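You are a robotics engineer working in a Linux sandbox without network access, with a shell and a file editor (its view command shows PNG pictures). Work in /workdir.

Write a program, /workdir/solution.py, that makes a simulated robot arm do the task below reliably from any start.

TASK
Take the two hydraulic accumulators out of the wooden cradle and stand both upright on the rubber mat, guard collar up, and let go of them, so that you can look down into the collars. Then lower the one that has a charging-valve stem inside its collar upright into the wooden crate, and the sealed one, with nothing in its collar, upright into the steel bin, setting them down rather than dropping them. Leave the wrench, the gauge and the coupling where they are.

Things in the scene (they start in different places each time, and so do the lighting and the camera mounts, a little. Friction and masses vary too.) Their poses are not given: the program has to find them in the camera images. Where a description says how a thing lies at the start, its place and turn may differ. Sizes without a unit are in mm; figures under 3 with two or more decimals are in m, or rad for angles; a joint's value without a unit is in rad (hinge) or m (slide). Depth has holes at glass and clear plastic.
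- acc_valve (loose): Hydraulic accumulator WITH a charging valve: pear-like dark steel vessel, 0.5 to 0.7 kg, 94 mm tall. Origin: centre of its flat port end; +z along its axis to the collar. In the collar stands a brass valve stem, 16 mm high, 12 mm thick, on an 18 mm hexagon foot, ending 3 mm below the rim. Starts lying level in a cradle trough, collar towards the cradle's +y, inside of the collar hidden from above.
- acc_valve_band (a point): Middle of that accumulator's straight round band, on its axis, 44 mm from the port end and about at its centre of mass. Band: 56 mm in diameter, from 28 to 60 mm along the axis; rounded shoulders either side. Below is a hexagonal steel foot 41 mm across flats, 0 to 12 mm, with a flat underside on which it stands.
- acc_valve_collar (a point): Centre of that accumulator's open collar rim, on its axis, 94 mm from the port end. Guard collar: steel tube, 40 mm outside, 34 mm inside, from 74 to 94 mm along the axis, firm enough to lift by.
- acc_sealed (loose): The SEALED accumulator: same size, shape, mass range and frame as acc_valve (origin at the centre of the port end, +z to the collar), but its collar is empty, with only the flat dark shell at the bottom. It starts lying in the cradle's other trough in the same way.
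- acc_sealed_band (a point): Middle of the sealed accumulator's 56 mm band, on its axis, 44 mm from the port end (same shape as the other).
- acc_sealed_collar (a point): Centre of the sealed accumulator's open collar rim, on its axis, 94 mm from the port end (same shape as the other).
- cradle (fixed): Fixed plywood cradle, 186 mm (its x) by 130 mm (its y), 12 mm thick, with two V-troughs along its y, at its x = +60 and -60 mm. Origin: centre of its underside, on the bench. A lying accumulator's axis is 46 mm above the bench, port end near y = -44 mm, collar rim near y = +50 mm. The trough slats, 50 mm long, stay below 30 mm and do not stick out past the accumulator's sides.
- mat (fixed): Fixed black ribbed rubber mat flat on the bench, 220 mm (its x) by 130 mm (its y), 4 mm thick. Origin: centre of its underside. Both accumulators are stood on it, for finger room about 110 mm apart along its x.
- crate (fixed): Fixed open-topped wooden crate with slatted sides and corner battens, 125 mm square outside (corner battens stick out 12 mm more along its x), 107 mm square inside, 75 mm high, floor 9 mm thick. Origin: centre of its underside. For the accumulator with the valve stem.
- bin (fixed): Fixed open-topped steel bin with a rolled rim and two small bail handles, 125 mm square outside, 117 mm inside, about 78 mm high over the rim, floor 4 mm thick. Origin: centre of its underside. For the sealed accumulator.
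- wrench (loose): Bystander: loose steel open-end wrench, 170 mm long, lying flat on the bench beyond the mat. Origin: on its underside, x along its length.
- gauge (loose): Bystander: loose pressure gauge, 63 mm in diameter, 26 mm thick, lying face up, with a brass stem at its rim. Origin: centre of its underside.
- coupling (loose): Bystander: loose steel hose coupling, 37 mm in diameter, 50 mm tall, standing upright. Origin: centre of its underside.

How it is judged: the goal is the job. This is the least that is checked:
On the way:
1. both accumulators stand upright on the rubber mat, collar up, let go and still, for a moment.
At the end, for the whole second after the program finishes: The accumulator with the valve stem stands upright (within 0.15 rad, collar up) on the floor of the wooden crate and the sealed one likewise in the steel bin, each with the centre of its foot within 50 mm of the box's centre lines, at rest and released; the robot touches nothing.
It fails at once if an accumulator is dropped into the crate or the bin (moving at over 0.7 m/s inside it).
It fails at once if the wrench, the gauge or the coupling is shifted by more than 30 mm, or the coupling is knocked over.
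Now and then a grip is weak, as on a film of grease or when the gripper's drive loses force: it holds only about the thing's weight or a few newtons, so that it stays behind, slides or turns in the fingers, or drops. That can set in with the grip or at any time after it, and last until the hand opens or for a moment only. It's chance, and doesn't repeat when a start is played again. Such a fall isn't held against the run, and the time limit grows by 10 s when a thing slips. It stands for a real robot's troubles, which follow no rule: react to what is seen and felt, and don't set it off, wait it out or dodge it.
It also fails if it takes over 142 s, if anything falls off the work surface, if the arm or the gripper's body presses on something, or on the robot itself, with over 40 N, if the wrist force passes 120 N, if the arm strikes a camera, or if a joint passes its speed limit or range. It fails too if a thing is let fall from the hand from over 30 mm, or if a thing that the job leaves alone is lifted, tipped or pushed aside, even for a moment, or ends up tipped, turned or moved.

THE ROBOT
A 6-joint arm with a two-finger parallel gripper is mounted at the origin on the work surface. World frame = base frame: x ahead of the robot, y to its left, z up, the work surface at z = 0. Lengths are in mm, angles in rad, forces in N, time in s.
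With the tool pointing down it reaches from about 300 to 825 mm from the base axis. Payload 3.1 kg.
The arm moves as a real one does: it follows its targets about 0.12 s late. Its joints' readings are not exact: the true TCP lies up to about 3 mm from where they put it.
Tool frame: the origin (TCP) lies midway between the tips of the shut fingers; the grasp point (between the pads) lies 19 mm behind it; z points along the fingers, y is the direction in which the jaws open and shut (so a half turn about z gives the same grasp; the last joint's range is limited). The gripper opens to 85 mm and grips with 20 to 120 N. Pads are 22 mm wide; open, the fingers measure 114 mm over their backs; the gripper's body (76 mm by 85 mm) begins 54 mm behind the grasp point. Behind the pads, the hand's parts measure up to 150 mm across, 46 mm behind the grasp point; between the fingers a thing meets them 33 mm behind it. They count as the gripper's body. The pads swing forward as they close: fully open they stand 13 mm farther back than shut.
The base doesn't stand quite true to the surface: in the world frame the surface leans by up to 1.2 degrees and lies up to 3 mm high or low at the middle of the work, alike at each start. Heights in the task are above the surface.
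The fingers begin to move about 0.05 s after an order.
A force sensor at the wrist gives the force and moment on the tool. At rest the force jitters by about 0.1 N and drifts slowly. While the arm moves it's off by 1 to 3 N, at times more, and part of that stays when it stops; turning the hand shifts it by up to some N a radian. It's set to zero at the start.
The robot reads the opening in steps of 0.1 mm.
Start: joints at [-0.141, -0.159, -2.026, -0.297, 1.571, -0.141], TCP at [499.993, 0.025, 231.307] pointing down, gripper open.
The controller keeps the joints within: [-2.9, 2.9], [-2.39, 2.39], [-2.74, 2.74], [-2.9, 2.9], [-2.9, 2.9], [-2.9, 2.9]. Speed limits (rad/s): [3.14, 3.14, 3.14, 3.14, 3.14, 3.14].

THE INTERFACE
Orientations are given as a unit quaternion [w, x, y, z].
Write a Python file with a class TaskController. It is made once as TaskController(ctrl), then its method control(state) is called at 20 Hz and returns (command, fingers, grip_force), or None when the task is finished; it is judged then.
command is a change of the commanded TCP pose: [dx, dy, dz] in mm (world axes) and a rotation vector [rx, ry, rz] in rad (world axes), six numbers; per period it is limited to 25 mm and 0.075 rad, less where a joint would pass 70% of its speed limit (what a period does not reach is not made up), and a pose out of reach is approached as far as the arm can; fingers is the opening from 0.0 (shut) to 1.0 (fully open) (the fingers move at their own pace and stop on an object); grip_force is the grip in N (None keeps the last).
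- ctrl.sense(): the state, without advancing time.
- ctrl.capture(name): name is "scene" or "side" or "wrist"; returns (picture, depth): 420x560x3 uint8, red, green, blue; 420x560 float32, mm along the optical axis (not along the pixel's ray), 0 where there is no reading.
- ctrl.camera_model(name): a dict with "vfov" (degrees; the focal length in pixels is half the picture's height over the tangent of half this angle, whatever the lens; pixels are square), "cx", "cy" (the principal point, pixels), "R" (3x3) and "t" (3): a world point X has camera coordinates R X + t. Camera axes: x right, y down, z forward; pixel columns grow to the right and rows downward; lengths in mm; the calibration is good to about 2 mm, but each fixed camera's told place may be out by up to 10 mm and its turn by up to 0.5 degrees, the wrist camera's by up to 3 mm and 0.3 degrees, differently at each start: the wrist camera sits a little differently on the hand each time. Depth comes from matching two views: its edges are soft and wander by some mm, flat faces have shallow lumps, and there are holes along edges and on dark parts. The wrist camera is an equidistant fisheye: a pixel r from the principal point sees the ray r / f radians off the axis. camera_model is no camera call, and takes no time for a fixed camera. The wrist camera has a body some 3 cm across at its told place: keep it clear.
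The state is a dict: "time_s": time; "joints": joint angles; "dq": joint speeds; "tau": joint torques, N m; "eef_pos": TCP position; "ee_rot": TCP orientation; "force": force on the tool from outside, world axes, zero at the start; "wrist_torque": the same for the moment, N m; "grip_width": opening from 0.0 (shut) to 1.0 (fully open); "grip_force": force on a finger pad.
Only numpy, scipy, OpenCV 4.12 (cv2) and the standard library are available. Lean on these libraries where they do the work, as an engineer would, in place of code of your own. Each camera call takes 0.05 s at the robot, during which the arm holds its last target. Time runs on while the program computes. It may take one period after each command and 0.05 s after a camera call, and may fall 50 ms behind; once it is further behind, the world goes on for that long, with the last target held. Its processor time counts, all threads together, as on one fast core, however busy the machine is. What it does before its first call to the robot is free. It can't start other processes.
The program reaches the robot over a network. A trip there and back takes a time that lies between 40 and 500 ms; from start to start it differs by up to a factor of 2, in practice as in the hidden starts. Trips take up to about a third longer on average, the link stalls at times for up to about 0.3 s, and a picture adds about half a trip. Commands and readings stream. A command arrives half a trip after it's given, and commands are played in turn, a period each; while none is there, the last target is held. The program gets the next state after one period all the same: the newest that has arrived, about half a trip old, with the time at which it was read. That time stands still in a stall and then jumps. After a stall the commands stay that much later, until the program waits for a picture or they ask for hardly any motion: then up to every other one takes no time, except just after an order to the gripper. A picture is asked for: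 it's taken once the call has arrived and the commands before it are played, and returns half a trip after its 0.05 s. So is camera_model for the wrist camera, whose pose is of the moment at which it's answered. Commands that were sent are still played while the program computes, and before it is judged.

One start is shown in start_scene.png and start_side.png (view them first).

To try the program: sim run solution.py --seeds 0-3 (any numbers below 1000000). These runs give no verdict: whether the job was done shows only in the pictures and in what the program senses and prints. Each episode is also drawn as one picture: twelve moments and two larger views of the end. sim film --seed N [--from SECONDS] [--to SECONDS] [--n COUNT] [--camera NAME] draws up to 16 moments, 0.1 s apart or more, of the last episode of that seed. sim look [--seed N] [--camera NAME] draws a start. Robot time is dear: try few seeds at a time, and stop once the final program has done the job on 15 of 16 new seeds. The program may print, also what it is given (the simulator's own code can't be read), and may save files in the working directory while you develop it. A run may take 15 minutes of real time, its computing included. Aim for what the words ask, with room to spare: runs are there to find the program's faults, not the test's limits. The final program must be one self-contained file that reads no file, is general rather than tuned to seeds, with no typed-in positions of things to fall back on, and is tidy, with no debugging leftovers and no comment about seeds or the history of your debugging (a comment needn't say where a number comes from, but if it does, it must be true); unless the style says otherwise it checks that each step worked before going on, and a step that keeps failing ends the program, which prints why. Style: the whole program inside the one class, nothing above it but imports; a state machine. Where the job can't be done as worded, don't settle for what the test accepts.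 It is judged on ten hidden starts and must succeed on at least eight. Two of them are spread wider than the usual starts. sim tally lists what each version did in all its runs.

View /workdir/start_scene.png

View /workdir/start_side.png

```bash
cd /workdir; ls -la; sim --help; sim run --help; sim film --help; sim look --help; nproc; python3 -V
```

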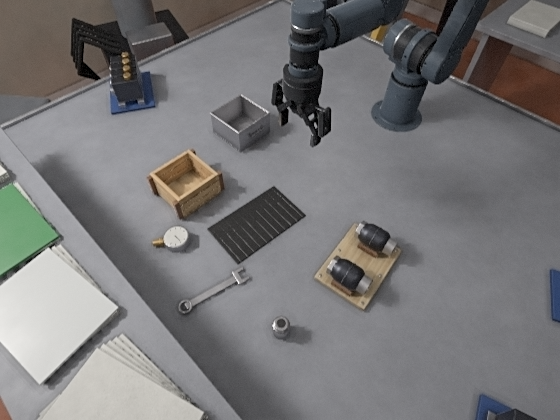

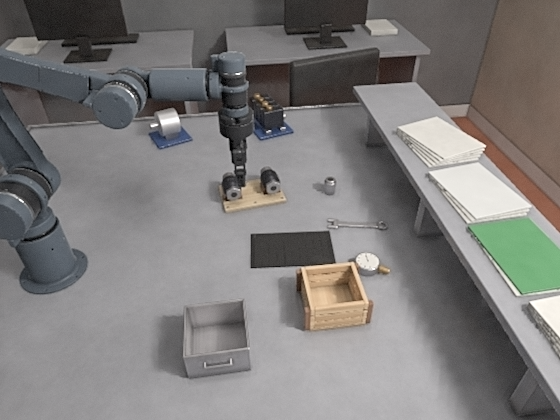

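```text
total 640
drwxr-xr-x  3 agent agent   4096 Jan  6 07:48 .
drwxr-xr-x 23 root  root    4096 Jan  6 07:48 ..
drwxr-xr-x  2 agent agent   4096 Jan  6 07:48 pics
-rw-r--r--  1 agent agent 316145 Jan  1  1970 start_scene.png
-rw-r--r--  1 agent agent 321266 Jan  1  1970 start_side.png
usage: sim [-h] {run,look,film,tally} ...

positional arguments:
  {run,look,film,tally}

options:
  -h, --help            show this help message and exit
usage: sim run [-h] [--seeds SEEDS] [--film] program

positional arguments:
  program

options:
  -h, --help     show this help message and exit
  --seeds SEEDS
  --film
usage: sim film [-h] [--seed SEED] [--from START] [--to STOP] [--n N]
                [--camera CAMERA]

options:
  -h, --help       show this help message and exit
  --seed SEED
  --from START
  --to STOP
  --n N
  --camera CAMERA
usage: sim look [-h] [--seed SEED] [--camera CAMERA]

options:
  -h, --help       show this help message and exit
  --seed SEED
  --camera CAMERA
4
Python 3.13.15
```

```bash
cd /workdir; for s in 1 2 3 4 5 6; do sim look --seed $s; done; sim look --seed 1 --camera wrist; ls pics; sim tally; python3 -c "import cv2,scipy,matplotlib"
```

```text
picture: /workdir/pics/look_1.png
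picture: /workdir/pics/look_2.png
picture: /workdir/pics/look_3.png
picture: /workdir/pics/look_4.png
picture: /workdir/pics/look_5.png
picture: /workdir/pics/look_6.png
picture: /workdir/pics/look_7.png
look_1.png
look_2.png
look_3.png
look_4.png
look_5.png
look_6.png
look_7.png
no runs yet
Traceback (most recent call last):
  File "<string>", line 1, in <module>
    import cv2,scipy,matplotlib
ModuleNotFoundError: No module named 'matplotlib'
```

```bash
cd /workdir; python3 -c "
import cv2,numpy as np
im=[cv2.imread(f'pics/look_{i}.png') for i in range(1,8)]
print([i.shape for i in im])
cv2.imwrite('m.png',np.vstack([np.hstack(im[:3]),np.hstack(im[3:6])]))"
```

View /workdir/m.png

View /workdir/pics/look_7.png

```text
[(420, 560, 3), (420, 560, 3), (420, 560, 3), (420, 560, 3), (420, 560, 3), (420, 560, 3), (420, 560, 3)]
```

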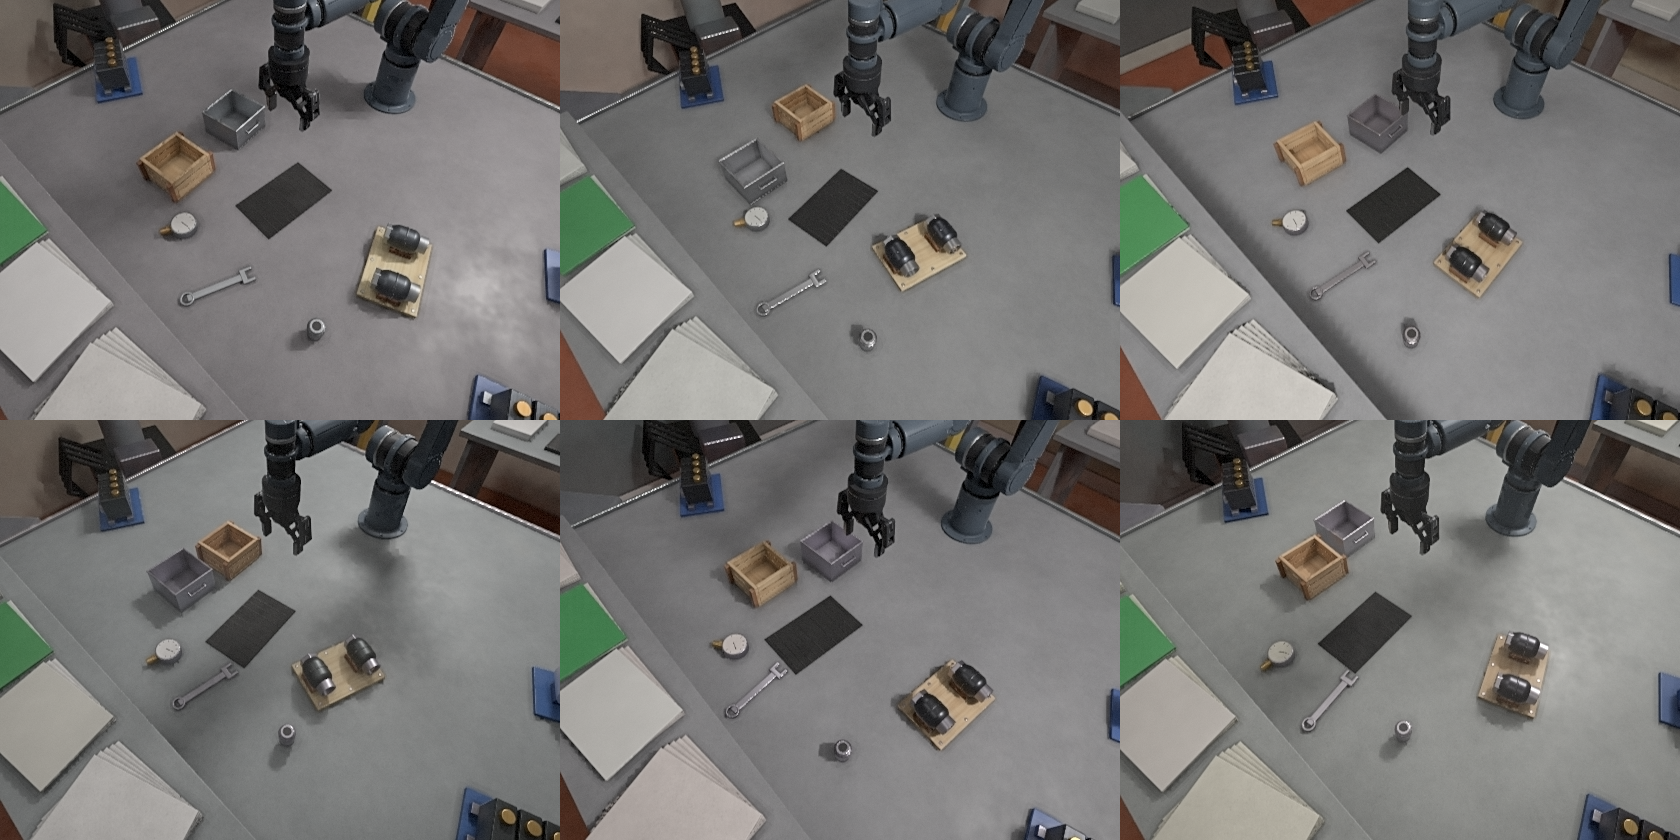

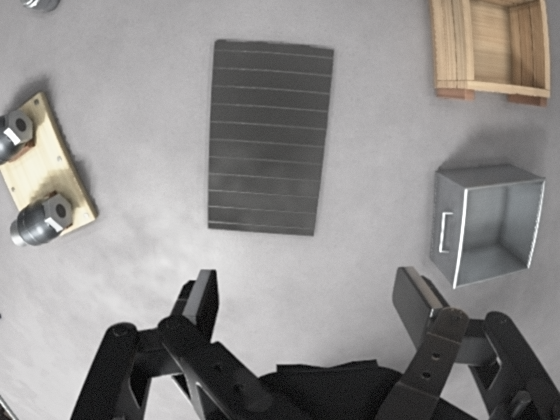

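```bash
cd /workdir; mkdir -p dev data; cat > dev/probe.py <<'E'
import numpy as np, pickle, time
from scipy.spatial.transform import Rotation as Ro
class TaskController:
    def __init__(s, ctrl):
        s.c=ctrl; s.g=s.run(); s.log=[]; s.shots=[]
    def control(s, st):
        s.st=st
        try: o=next(s.g)
        except StopIteration: o=None
        s.log.append((st,o,s.p.copy(),s.R.as_quat()))
        if o is None: pickle.dump((s.log,s.shots),open('/workdir/data/probe_%d.pkl'%int(time.time()),'wb'))
        return o
    def shot(s,n):
        t0=s.c.sense()['time_s']
        im,d=s.c.capture(n); t1=s.c.sense()['time_s']; m=s.c.camera_model(n); st=s.c.sense()
        print(n,t0,t1,st['time_s'])
        s.shots.append((n,im,d,m,st))
    def move(s,p,R,n,f=1.0):
        p=np.array(p,float); dp=p-s.p; dr=(R*s.R.inv()).as_rotvec()
        u=np.linspace(0,1,n+1); u=u*u*(3-2*u)
        for k in np.diff(u):
            s.p=s.p+dp*k; s.R=Ro.from_rotvec(dr*k)*s.R
            yield np.r_[dp*k,dr*k],f,None
        for i in range(12): yield np.zeros(6),f,None
    def run(s):
        s.p=np.array(s.st['eef_pos'],float); s.R=Ro.from_quat(s.st['ee_rot'],scalar_first=True); R0=s.R
        print(s.st)
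        for n in('scene','side','wrist'): s.shot(n); print(s.shots[-1][3])
        E=lambda a,v:Ro.from_euler(a,v,degrees=True)
        yield from s.move([430,-220,240],R0,25); s.shot('wrist')
        yield from s.move([480,170,200],E('z',90)*R0,40); s.shot('wrist')
        yield from s.move([480,220,150],E('x',-35)*E('z',90)*R0,20,0.66); s.shot('wrist');s.shot('side');s.shot('scene')
        yield from s.move([500,0,130],E('y',-55)*R0,50,0.0); s.shot('wrist');s.shot('side');s.shot('scene')
E
sim run dev/probe.py --seeds 1; ls data
```

```text
seed 1: ran (19.42 s)
  peaks (forces smoothed over 0.04 s; joint_speed as a share of its limit): {'wrist_N': 2.71, 'joint_speed': 0.58}
  printed:
    {'time_s': 0.0, 'joints': array([-0.13877689, -0.15848783, -2.03290636, -0.28928176,  1.57282248,
           -0.14099657]), 'dq': array([-0.00036658, -0.00048507, -0.00271787,  0.00044209,  0.00292505,
            0.00243664]), 'tau': array([ -0.07714175, -23.4204293 ,  18.24629043,  -4.44876707,
             0.0302791 ,   0.03234378]), 'eef_pos': array([496.06023678,   2.16093613, 226.03888317]), 'ee_rot': array([-0.0020029 ,  0.99997317,  0.00110254, -0.00695886]), 'force': array([0., 0., 0.]), 'wrist_torque': array([0.00685869, 0.0045722 , 0.00258443]), 'grip_force': 0.0, 'grip_width': 0.9997306791569086}
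    scene 0.0 0.425 0.425
    {'vfov': 58.374699810894086, 'cx': 277.6061093261933, 'cy': 201.08943808836923, 'R': array([[-0.68572997,  0.72777944,  0.0105587 ],
           [ 0.59387299,  0.56782976, -0.56998617],
           [-0.42081976, -0.38458607, -0.82158644]]), 't': array([ 361.6875904 , -338.04799162, 1203.41148115])}
    side 0.425 1.0917 1.0917
    {'vfov': 51.24399732500683, 'cx': 281.00587644425667, 'cy': 213.9239325644145, 'R': array([[ 0.99091848, -0.13237122, -0.02363113],
           [-0.10247972, -0.62968008, -0.77006552],
           [ 0.08705446,  0.76549386, -0.637527  ]]), 't': array([-572.79572613,  124.51014846, 1106.31580479])}
    wrist 1.0917 1.7167 2.125
    {'vfov': 65.70646984690485, 'cx': 274.9102174915152, 'cy': 204.46458482579314, 'R': array([[ 0.00255145, -0.99998995, -0.00368662],
           [-0.94222872, -0.00363892,  0.33495045],
           [-0.3349605 ,  0.00261903, -0.94222853]]), 't': array([ 18.24337132, 423.54741722, 540.94860684])}
    wrist 4.0 4.625 4.9917
    wrist 7.5917 8.1833 8.5833
    wrist 10.1917 10.7917 11.1833
    side 11.1833 11.8667 11.8667
    scene 11.8667 12.475 12.475
    wrist 15.5333 16.2667 16.675
    side 16.675 17.2833 17.2833
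    scene 17.2833 17.9417 17.9417
seed 1 drawn, picture: /workdir/pics/film_1_1.png
1 run
probe_1799222008.pkl
```

```bash
cd /workdir; cat > dev/a1.py <<'E'
import pickle,glob,numpy as np,cv2
from scipy.spatial.transform import Rotation as Ro
from scipy.optimize import least_squares
np.set_printoptions(precision=3,suppress=True,linewidth=170)
log,shots=pickle.load(open(sorted(glob.glob('data/probe*'))[0],'rb'))
rows=[]
for n,im,d,m,st in shots:
    dv=cv2.applyColorMap(np.clip(d/(500 if n=='wrist' else 1600)*255,0,255).astype('u1'),cv2.COLORMAP_TURBO); dv[d==0]=0
    rows.append(np.vstack([im[...,::-1],dv]))
    c=-m['R'].T@m['t']
    if n=='wrist':
        R=Ro.from_quat(st['ee_rot'],scalar_first=True).as_matrix()
        print(R.T@(c-st['eef_pos']),Ro.from_matrix(R.T@m['R'].T).as_rotvec(),d[d>0].min(),(R.T@m['R'].T)[:,2])
    else: print(n,c)
cv2.imwrite('m.png',np.hstack([rows[i] for i in(2,3,4)]));cv2.imwrite('m2.png',np.hstack([rows[i] for i in(5,8,9)]));cv2.imwrite('m3.png',np.hstack([rows[i] for i in(0,1,7)]))
for st,o,p,q in log[::3]:
    R=Ro.from_quat(st['ee_rot'],scalar_first=True)
    print('%.2f'%st['time_s'],st['eef_pos']-p,(R*Ro.from_quat(q).inv()).as_rotvec(),st['force'],'%.3f %.1f'%(st['grip_width'],st['grip_force']),st['joints'])
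# product-of-offsets fit
Q=np.array([l[0]['joints'] for l in log]);P=np.array([l[0]['eef_pos'] for l in log]);RR=Ro.from_quat([l[0]['ee_rot'] for l in log],scalar_first=True)
np.savez('data/k.npz',Q=Q,P=P,R=RR.as_matrix())
E
python3 dev/a1.py
```

View /workdir/m.png

View /workdir/m2.png

View /workdir/m3.png

```text
scene [955.197 391.54  792.205]
side [ 484.044 -844.298  787.651]
[  82.236  -16.601 -142.88 ] [-0.258 -0.257  1.555] 50.00115 [-0.322  0.     0.947]
[  82.238  -16.6   -142.887] [-0.257 -0.257  1.555] 50.07768 [-0.322  0.     0.947]
[  82.239  -16.602 -142.888] [-0.258 -0.257  1.555] 50.030018 [-0.322  0.     0.947]
[  82.24   -16.601 -142.887] [-0.257 -0.257  1.555] 54.643757 [-0.322  0.     0.947]
side [ 484.044 -844.298  787.651]
scene [955.197 391.54  792.205]
[  82.235  -16.603 -142.884] [-0.257 -0.257  1.555] 55.741924 [-0.322  0.     0.947]
side [ 484.044 -844.298  787.651]
scene [955.197 391.54  792.205]
0.00 [ 0.309  1.038 -0.065] [0. 0. 0.] [0. 0. 0.] 1.000 0.0 [-0.139 -0.158 -2.033 -0.289  1.573 -0.141]
2.30 [ 4.532 15.229 -0.9  ] [-0. -0. -0.] [0.095 0.035 0.01 ] 1.000 0.0 [-0.139 -0.159 -2.033 -0.289  1.573 -0.141]
2.37 [12.637 42.484 -2.616] [-0. -0. -0.] [ 0.063 -0.055 -0.013] 1.000 0.0 [-0.139 -0.159 -2.033 -0.289  1.573 -0.141]
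2.60 [23.252 78.186 -4.856] [-0. -0. -0.] [ 0.071 -0.016 -0.077] 1.000 0.0 [-0.139 -0.159 -2.033 -0.289  1.573 -0.141]
2.75 [ 35.056 115.357  -5.189] [ 0.001 -0.005  0.003] [0.272 2.788 0.48 ] 1.000 0.0 [-0.145 -0.163 -2.033 -0.289  1.575 -0.15 ]
2.87 [ 45.602 139.325  -2.78 ] [-0.001 -0.015  0.002] [0.482 1.224 0.196] 1.000 0.0 [-0.174 -0.176 -2.035 -0.289  1.574 -0.178]
3.05 [ 46.757 138.283  -1.842] [-0.003 -0.019 -0.   ] [-0.057 -0.788 -0.88 ] 1.000 0.0 [-0.247 -0.202 -2.05  -0.282  1.573 -0.249]
3.18 [ 44.407 129.524  -1.194] [-0.003 -0.019 -0.001] [ 0.095 -0.011 -0.245] 1.000 0.0 [-0.316 -0.22  -2.058 -0.273  1.573 -0.318]
3.35 [34.071 94.535  0.905] [-0.004 -0.019 -0.001] [-1.015 -0.925 -0.212] 1.000 0.0 [-0.412 -0.232 -2.061 -0.262  1.573 -0.413]
3.46 [24.55  67.474  0.249] [-0.002 -0.015 -0.002] [-0.   -0.17  0.42] 1.000 0.0 [-0.472 -0.234 -2.061 -0.257  1.573 -0.472]
3.62 [11.966 30.484  2.685] [-0.003 -0.016 -0.005] [ 0.343 -0.446 -0.928] 1.000 0.0 [-0.553 -0.232 -2.053 -0.252  1.573 -0.551]
3.75 [4.051 7.126 4.145] [-0.005 -0.015 -0.012] [ 1.379 -0.66   0.011] 1.000 0.0 [-0.602 -0.224 -2.043 -0.25   1.57  -0.592]
3.88 [ 1.52  -2.871  5.144] [-0.01  -0.012 -0.009] [-0.599 -0.899 -0.312] 1.000 0.0 [-0.619 -0.217 -2.035 -0.248  1.565 -0.612]
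5.01 [ 3.145 -8.356  5.899] [-0.004 -0.014 -0.027] [-0.087  0.118  0.028] 1.000 0.0 [-0.618 -0.211 -2.029 -0.247  1.571 -0.618]
5.16 [  0.915 -25.786   7.68 ] [-0.003 -0.014 -0.098] [ 0.026 -0.001  0.013] 1.000 0.0 [-0.618 -0.211 -2.029 -0.247  1.571 -0.618]
5.28 [ -2.502 -52.435  10.414] [-0.002 -0.014 -0.205] [0.074 0.074 0.173] 1.000 0.0 [-0.618 -0.211 -2.029 -0.247  1.571 -0.618]
5.53 [ -5.918 -84.497  13.884] [-0.001 -0.014 -0.331] [ 0.104 -0.344  0.291] 1.000 0.0 [-0.614 -0.211 -2.029 -0.247  1.571 -0.624]
5.69 [  -8.443 -111.926   17.747] [-0.    -0.016 -0.44 ] [-0.266 -0.756 -0.508] 1.000 0.0 [-0.59  -0.221 -2.038 -0.247  1.571 -0.65 ]
5.82 [ -12.526 -135.827   19.197] [ 0.002 -0.013 -0.539] [-0.689 -0.217 -0.698] 1.000 0.0 [-0.556 -0.238 -2.057 -0.247  1.571 -0.687]
5.99 [ -14.202 -146.6     20.121] [ 0.005 -0.01  -0.588] [-0.923 -1.032  0.06 ] 1.000 0.0 [-0.491 -0.261 -2.084 -0.247  1.571 -0.75 ]
6.14 [ -15.826 -157.437   21.189] [ 0.007 -0.009 -0.628] [0.96  1.059 0.466] 1.000 0.0 [-0.425 -0.279 -2.107 -0.253  1.571 -0.817]
6.29 [ -15.787 -157.585   21.326] [ 0.008 -0.008 -0.629] [ 1.01  -0.614 -0.099] 1.000 0.0 [-0.338 -0.289 -2.126 -0.262  1.571 -0.892]
6.44 [ -15.013 -150.518   21.846] [ 0.01  -0.01  -0.601] [ 0.727  0.455 -0.272] 1.000 0.0 [-0.244 -0.29  -2.137 -0.276  1.571 -0.971]
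6.58 [ -13.69  -141.037   22.33 ] [ 0.012 -0.012 -0.562] [-0.98   0.704  1.233] 1.000 0.0 [-0.159 -0.278 -2.138 -0.291  1.571 -1.042]
6.73 [ -14.093 -116.684   15.636] [ 0.011 -0.001 -0.469] [-0.717 -1.681  0.796] 1.000 0.0 [-0.06  -0.25  -2.138 -0.311  1.571 -1.12 ]
6.88 [-11.519 -86.758  12.391] [ 0.016  0.001 -0.356] [ 0.795  0.479 -0.415] 1.000 0.0 [ 0.024 -0.215 -2.123 -0.331  1.575 -1.191]
6.99 [ -8.756 -62.04    9.797] [ 0.016  0.002 -0.256] [-0.014  0.413 -0.293] 1.000 0.0 [ 0.077 -0.186 -2.108 -0.344  1.575 -1.24 ]
7.18 [ -3.85  -34.415   7.659] [ 0.019  0.001 -0.142] [-0.711  0.451 -0.43 ] 1.000 0.0 [ 0.132 -0.147 -2.084 -0.361  1.577 -1.3  ]
7.33 [  0.802 -17.136   6.2  ] [ 0.017 -0.001 -0.065] [-0.284  0.142  0.389] 1.000 0.0 [ 0.166 -0.116 -2.063 -0.373  1.575 -1.342]
7.49 [ 1.916 -1.363  5.068] [ 0.017 -0.002 -0.007] [-0.004  0.342  0.335] 1.000 0.0 [ 0.197 -0.096 -2.049 -0.38   1.574 -1.369]
8.64 [ 3.913 -3.499  6.667] [ 0.031 -0.004 -0.002] [-0.001  0.431  0.111] 1.000 0.0 [ 0.196 -0.091 -2.045 -0.383  1.571 -1.375]
8.77 [ 3.92  -9.933 13.078] [ 0.11  -0.004 -0.002] [0.105 0.36  0.138] 1.000 0.0 [ 0.196 -0.091 -2.045 -0.383  1.571 -1.375]
8.93 [  3.92  -19.73   22.862] [ 0.229 -0.004 -0.002] [-0.071  0.446  0.08 ] 1.000 0.0 [ 0.196 -0.091 -2.045 -0.383  1.571 -1.375]
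9.08 [  3.936 -30.989  33.986] [ 0.365 -0.004 -0.001] [ 0.077  0.208 -0.001] 1.000 0.0 [ 0.196 -0.091 -2.045 -0.383  1.57  -1.375]
9.22 [  5.611 -43.877  43.444] [ 0.475 -0.007 -0.006] [0.57  0.401 0.471] 0.790 0.0 [ 0.199 -0.085 -2.041 -0.383  1.553 -1.366]
9.36 [  7.928 -49.517  47.367] [ 0.508 -0.014 -0.01 ] [-0.101 -0.419  0.658] 0.660 0.0 [ 0.23  -0.061 -2.026 -0.382  1.492 -1.33 ]
9.51 [  7.885 -42.814  41.131] [ 0.439 -0.012 -0.01 ] [-0.306  0.29  -0.184] 0.660 0.0 [ 0.293 -0.012 -1.993 -0.358  1.392 -1.262]
9.68 [  7.884 -30.391  28.733] [ 0.293 -0.009 -0.011] [ 0.619  0.258 -0.245] 0.660 0.0 [ 0.371  0.061 -1.936 -0.301  1.262 -1.168]
9.81 [  7.664 -20.185  19.013] [ 0.179 -0.008 -0.01 ] [ 1.06  -0.092  1.094] 0.660 0.0 [ 0.428  0.124 -1.881 -0.236  1.168 -1.091]
9.98 [ 5.511 -5.717  9.08 ] [ 0.065 -0.006  0.   ] [-0.723  3.195 -0.852] 0.660 0.0 [ 0.489  0.194 -1.816 -0.154  1.082 -1.01 ]
10.12 [ 5.335 -3.063  5.612] [ 0.024 -0.006 -0.   ] [ 0.031  1.06  -0.161] 0.660 0.0 [ 0.505  0.219 -1.791 -0.12   1.053 -0.98 ]
12.55 [3.714 0.153 5.195] [0.001 0.008 0.013] [0.223 0.435 0.038] 0.660 0.0 [ 0.51   0.223 -1.786 -0.108  1.047 -0.972]
12.70 [3.12  6.613 5.772] [-0.035  0.044  0.049] [0.175 0.454 0.146] 0.660 0.0 [ 0.51   0.223 -1.786 -0.108  1.047 -0.972]
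12.82 [ 2.208 16.689  6.697] [-0.09   0.099  0.104] [0.15  0.54  0.062] 0.660 0.0 [ 0.51   0.223 -1.786 -0.108  1.047 -0.972]
12.97 [ 1.016 29.81   7.891] [-0.162  0.17   0.177] [ 0.284  0.355 -0.04 ] 0.619 0.0 [ 0.51   0.223 -1.786 -0.108  1.047 -0.972]
13.19 [ 0.274 43.34   8.208] [-0.23   0.235  0.245] [-0.121  1.074 -0.047] 0.241 0.0 [ 0.502  0.212 -1.809 -0.143  1.056 -0.963]
13.34 [-0.593 53.275  9.236] [-0.286  0.289  0.3  ] [ 0.915  0.456 -0.596] 0.003 0.0 [ 0.481  0.182 -1.861 -0.213  1.077 -0.947]
13.45 [-1.504 64.504 10.403] [-0.348  0.349  0.362] [-0.318 -0.236  0.202] 0.000 0.0 [ 0.459  0.153 -1.913 -0.284  1.1   -0.931]
13.53 [-2.625 77.873 11.72 ] [-0.423  0.422  0.436] [ 0.102  0.576 -0.961] 0.000 0.0 [ 0.44   0.131 -1.954 -0.343  1.118 -0.917]
13.77 [-1.837 73.308 11.605] [-0.399  0.396  0.411] [0.946 0.291 0.275] 0.000 0.0 [ 0.364  0.06  -2.111 -0.581  1.194 -0.861]
13.90 [-2.076 76.918 11.95 ] [-0.423  0.418  0.432] [ 0.369 -0.489  0.083] 0.000 0.0 [ 0.313  0.029 -2.204 -0.737  1.245 -0.824]
14.07 [-1.463 75.606 12.068] [-0.414  0.406  0.422] [0.571 0.263 0.163] 0.000 0.0 [ 0.244  0.014 -2.316 -0.957  1.315 -0.77 ]
14.21 [-0.292 74.387 15.049] [-0.442  0.429  0.435] [ 0.908 -2.146  2.094] 0.000 0.0 [ 0.19   0.015 -2.378 -1.096  1.355 -0.734]
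14.36 [-0.41  77.293 15.749] [-0.429  0.41   0.43 ] [-0.158 -0.046  0.779] 0.000 0.0 [ 0.136  0.05  -2.454 -1.311  1.423 -0.678]
14.54 [ 1.165 64.349 14.292] [-0.367  0.347  0.363] [-0.09   0.659  0.081] 0.000 0.0 [ 0.046  0.159 -2.533 -1.631  1.511 -0.589]
14.63 [ 1.478 61.57  13.883] [-0.354  0.333  0.348] [0.081 0.606 0.212] 0.000 0.0 [ 0.003  0.239 -2.557 -1.798  1.554 -0.54 ]
14.82 [ 2.972 43.687 11.884] [-0.26   0.238  0.251] [ 0.793 -0.471  0.483] 0.000 0.0 [-0.08   0.435 -2.574 -2.132  1.633 -0.431]
14.96 [ 1.751 29.241  8.519] [-0.192  0.175  0.175] [-0.741 -0.906 -0.252] 0.000 0.0 [-0.129  0.571 -2.567 -2.331  1.67  -0.355]
15.11 [ 2.855 15.802  7.258] [-0.119  0.101  0.101] [-0.376 -0.702  0.212] 0.000 0.0 [-0.173  0.702 -2.54  -2.506  1.707 -0.273]
15.27 [3.776 4.852 6.284] [-0.059  0.041  0.04 ] [-0.486  0.677  0.103] 0.000 0.0 [-0.206  0.802 -2.508 -2.634  1.733 -0.202]
15.43 [ 4.311 -2.063  5.649] [-0.022  0.003  0.002] [-0.167 -0.626  0.646] 0.000 0.0 [-0.226  0.862 -2.484 -2.707  1.746 -0.155]
15.53 [ 4.367 -3.408  5.604] [-0.008 -0.01  -0.007] [-0.33   0.046 -0.063] 0.000 0.0 [-0.231  0.88  -2.476 -2.729  1.753 -0.14 ]
```

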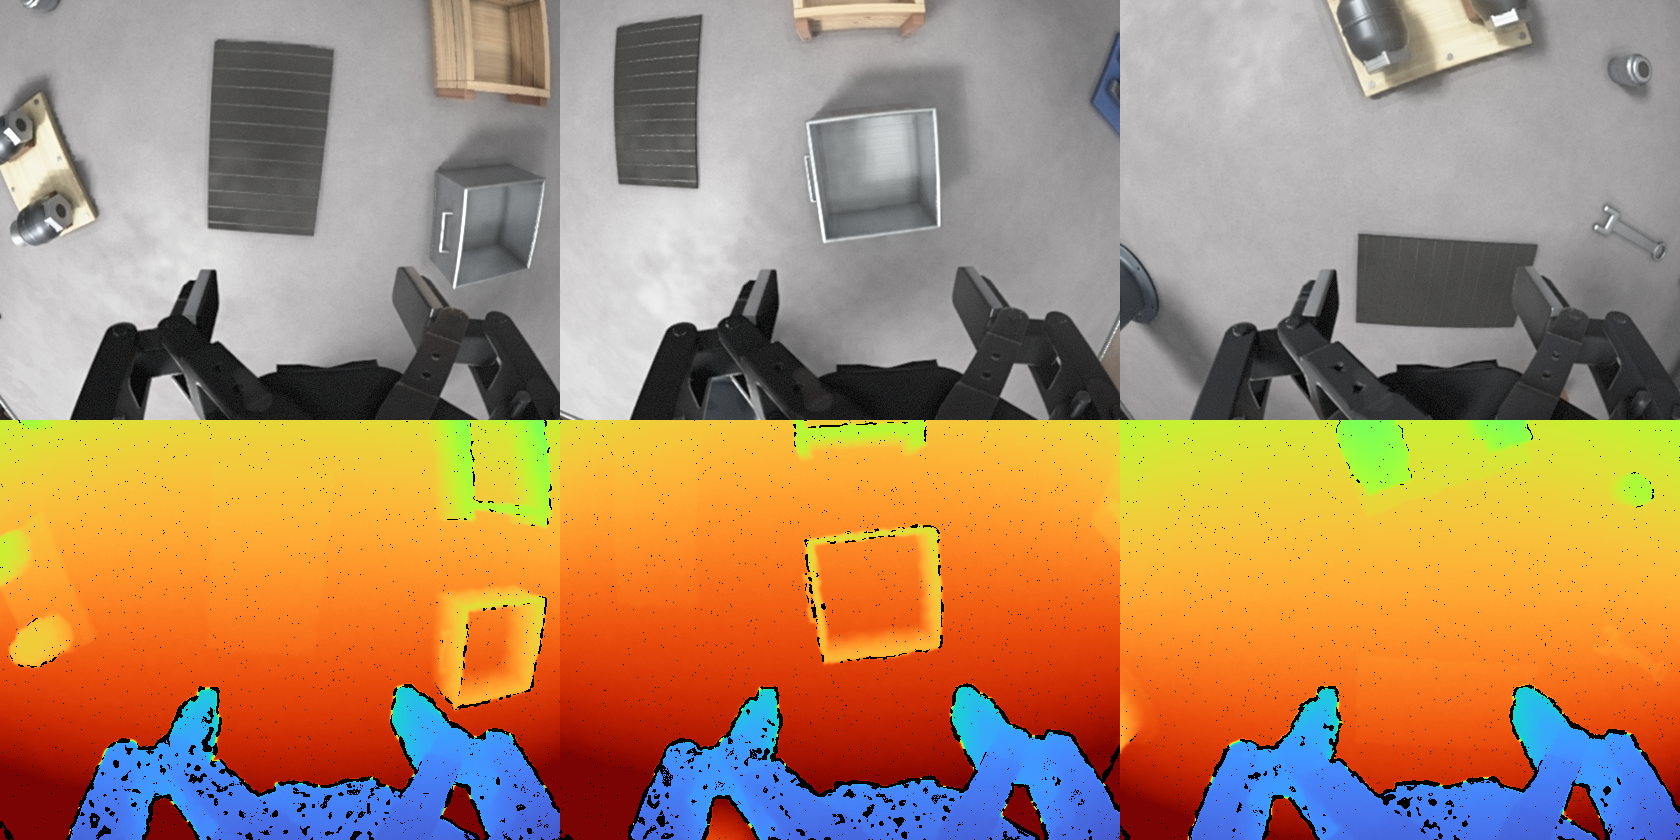

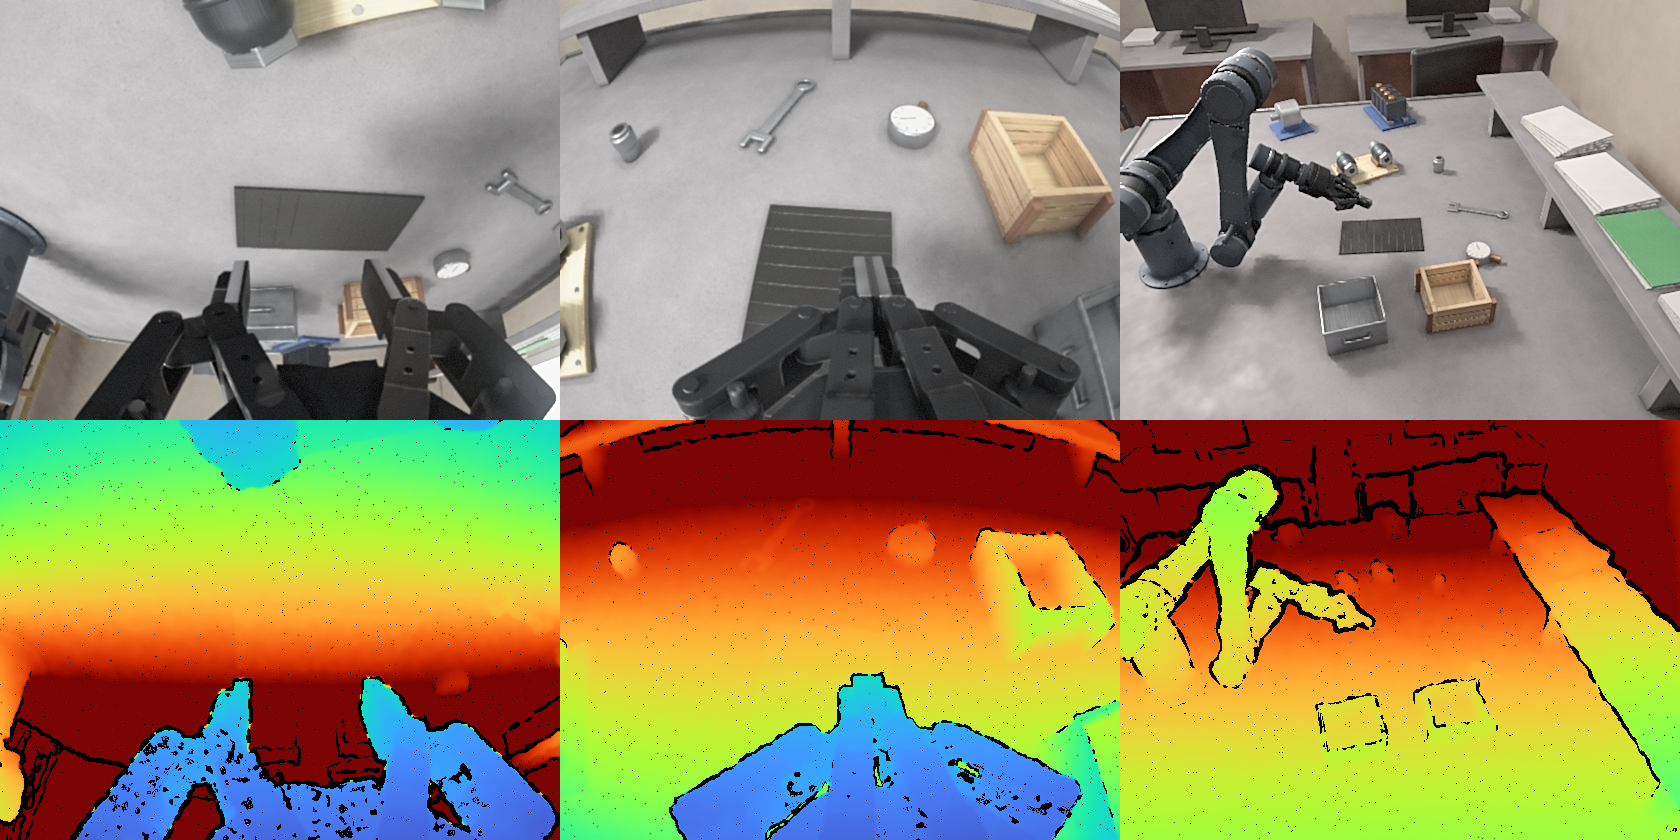

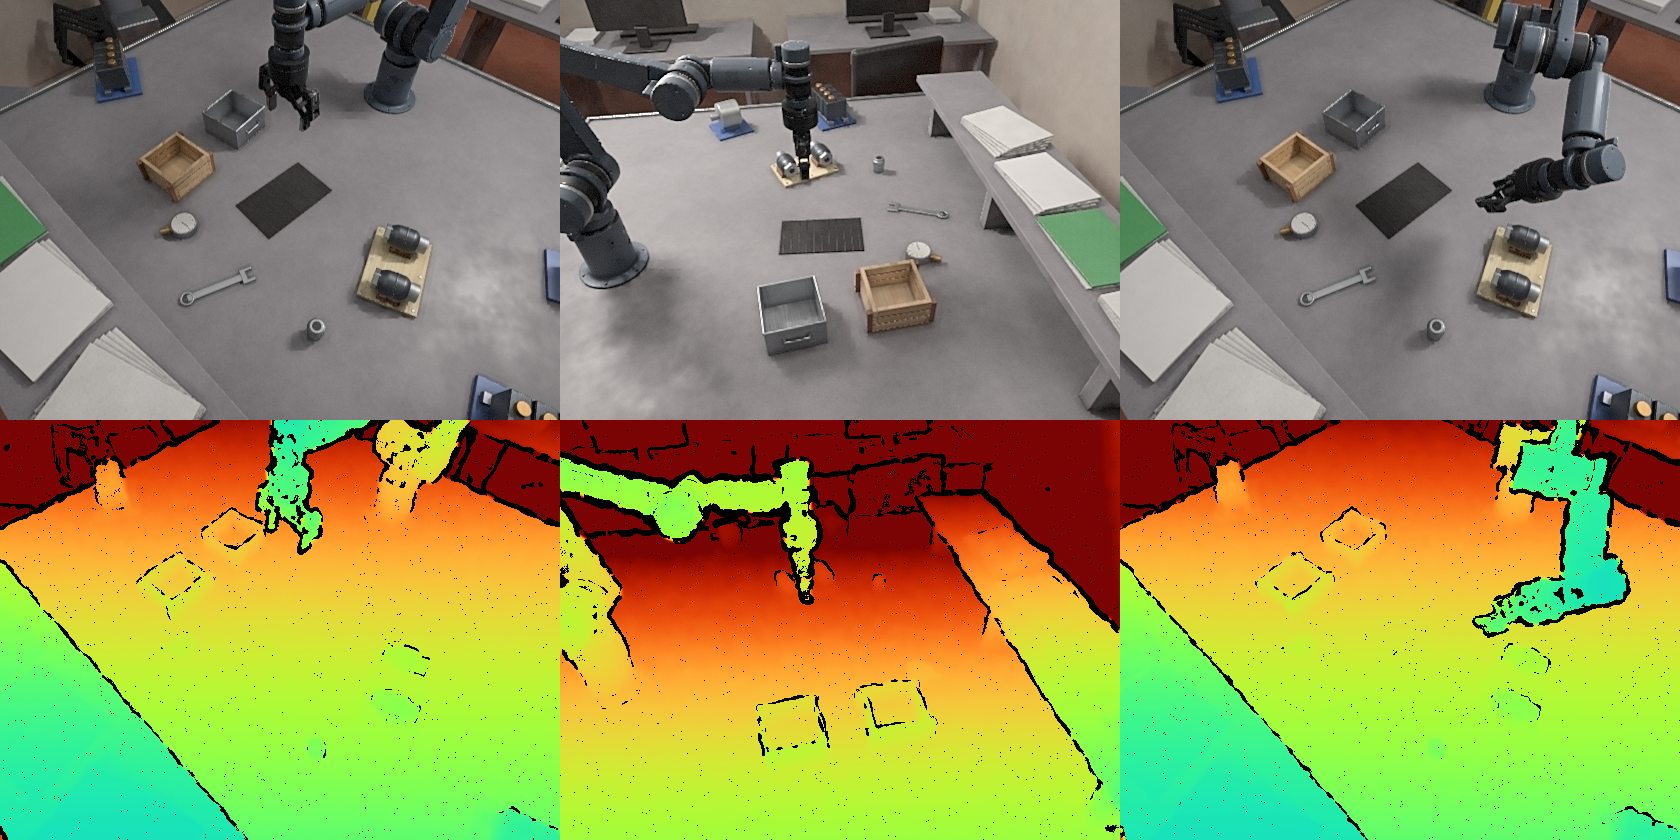

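```bash
cd /workdir; cat > dev/a2.py <<'E'
import numpy as np
from scipy.spatial.transform import Rotation as Ro
from scipy.optimize import least_squares
np.set_printoptions(precision=3,suppress=True,linewidth=170)
k=np.load('data/k.npz');Q,P,R=k['Q'],k['P'],k['R']
def fk(q,L):
    d1,a2,a3,d4,d5,d6,a1=L
    c,s=np.cos(q[0]),np.sin(q[0])
    t2=q[1];t3=t2-q[2];t4=t3+q[3]
    u=lambda t:np.array([np.sin(t),0,np.cos(t)])
    p=np.array([a1,d4,d1])+a2*u(t2)+a3*u(t3)+d5*u(t4)
    z=np.sin(q[4])*u(t4+np.pi/2)+np.cos(q[4])*np.array([0,1,0])*sg
    Rz=Ro.from_euler('z',q[0]).as_matrix()
    return Rz@(p+d6*z),Rz@z
for sg in(1,-1):
    r=least_squares(lambda L:np.concatenate([fk(q,L)[0]-p for q,p in zip(Q,P)]),[200,400,300,70,200,250,0])
    print(sg,r.x,np.abs(r.fun).max(),max(np.abs(fk(q,r.x)[1]-m[:,2]).max() for q,m in zip(Q,R)))
print(R[0],Q[0])
E
python3 dev/a2.py
```

```text
1 [ -52.771  121.909    5.321   61.013    1.567 -143.313  498.81 ] 54.536910857342406 0.8737725434444575
-1 [234.23 338.05 356.35  70.29 207.65 232.51  -0.  ] 3.694822225952521e-13 5.360295540768334e-16
[[ 1.     0.002 -0.014]
 [ 0.002 -1.     0.004]
 [-0.014 -0.004 -1.   ]] [-0.139 -0.158 -2.033 -0.289  1.573 -0.141]
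```

```bash
cd /workdir; cat > dev/util.py <<'E'
import pickle,glob,numpy as np,cv2
np.set_printoptions(precision=3,suppress=True,linewidth=170)
def cloud(n,im,d,m):
    f=210/np.tan(np.radians(m['vfov'])/2)
    v,u=np.mgrid[:420,:560];x=(u-m['cx'])/f;y=(v-m['cy'])/f
    if n=='wrist':
        r=np.hypot(x,y)+1e-9;k=np.tan(r)/r;x=x*k;y=y*k
    X=np.dstack([x*d,y*d,d]);ok=d>0
    return (X[ok]-m['t'])@m['R'],im[ok]
def ortho(P,C,box=(100,950,-550,600),s=2,zmax=130):
    ok=(P[:,0]>box[0])&(P[:,0]<box[1])&(P[:,1]>box[2])&(P[:,1]<box[3])&(P[:,2]<zmax);P=P[ok];C=C[ok]
    o=np.argsort(P[:,2]);P=P[o];C=C[o]
    i=((box[1]-P[:,0])/s).astype(int);j=((box[3]-P[:,1])/s).astype(int)
    sh=(int((box[1]-box[0])/s)+1,int((box[3]-box[2])/s)+1)
    a=np.zeros(sh+(3,),'u1');a[i,j]=C[:,::-1];h=np.zeros(sh,'u1');h[i,j]=np.clip((P[:,2]+15)*2.2,1,255)
    hv=cv2.applyColorMap(h,cv2.COLORMAP_TURBO);hv[h==0]=0
    return np.vstack([a,hv])
E
cat > dev/a3.py <<'E'
from util import *
log,shots=pickle.load(open(sorted(glob.glob('data/probe*'))[0],'rb'))
o=[]
for i,s in enumerate(shots):
    P,C=cloud(*s[:4]);k=(abs(P[:,2])<20)&(P[:,0]>250)&(P[:,0]<800)&(abs(P[:,1])<400)
    A=np.c_[P[:,0]-550,P[:,1],np.ones(len(P))]
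    for t in(8,4,2.5,2.5):
        w=np.linalg.lstsq(A[k],P[k,2],rcond=None)[0];r=P[:,2]-A@w;k=(abs(r)<t)&(P[:,0]>250)&(P[:,0]<800)&(abs(P[:,1])<400)
    print(s[0],w*[1000,1000,1],r[k].std())
    if i<3:o.append(ortho(P,C))
cv2.imwrite('m.png',np.hstack(o))
E
python3 dev/a3.py
```

View /workdir/m.png

```text
scene [1.333 9.186 1.108] 1.3304551920991952
side [-4.508  6.118 -0.191] 1.3475979813071095
wrist [1.812 3.975 4.815] 0.8771187527514808
wrist [0.253 4.121 4.14 ] 0.9160904940083885
wrist [4.158 0.896 5.97 ] 0.8505850035641844
wrist [-1.206  3.42   5.618] 0.8659785357993897
side [-2.561  6.485 -0.153] 1.3578650130986674
scene [1.24  9.541 1.077] 1.3286119746136764
wrist [ 0.966 -3.23   2.055] 0.863298894623133
side [-2.952  6.185  0.021] 1.351552602790773
scene [0.619 9.391 1.029] 1.3306559759503769
```

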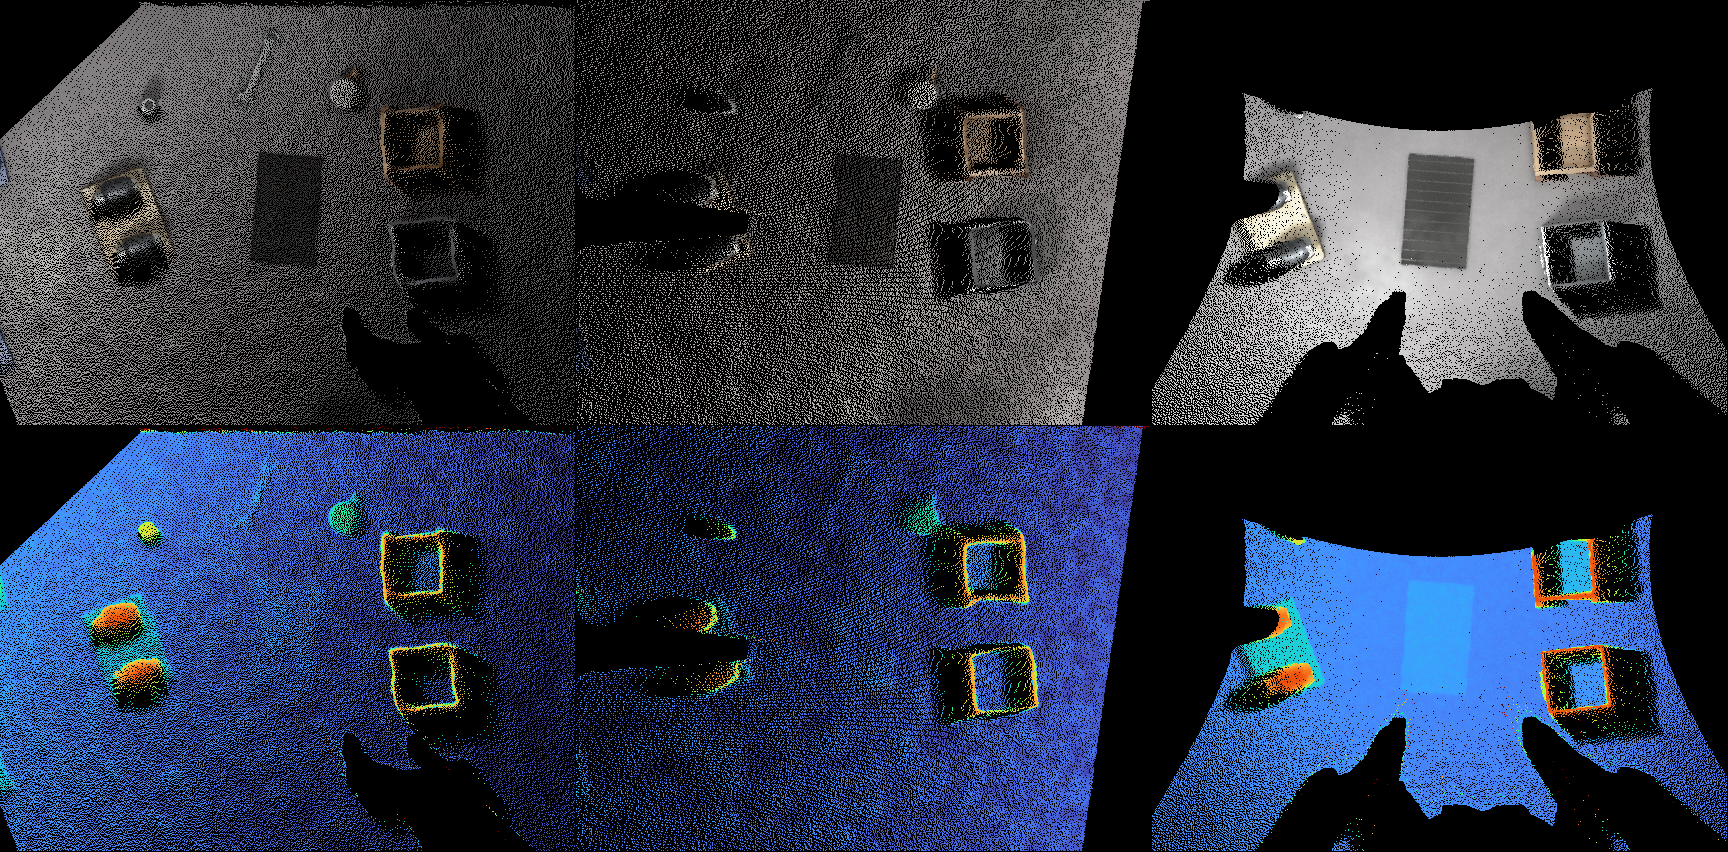

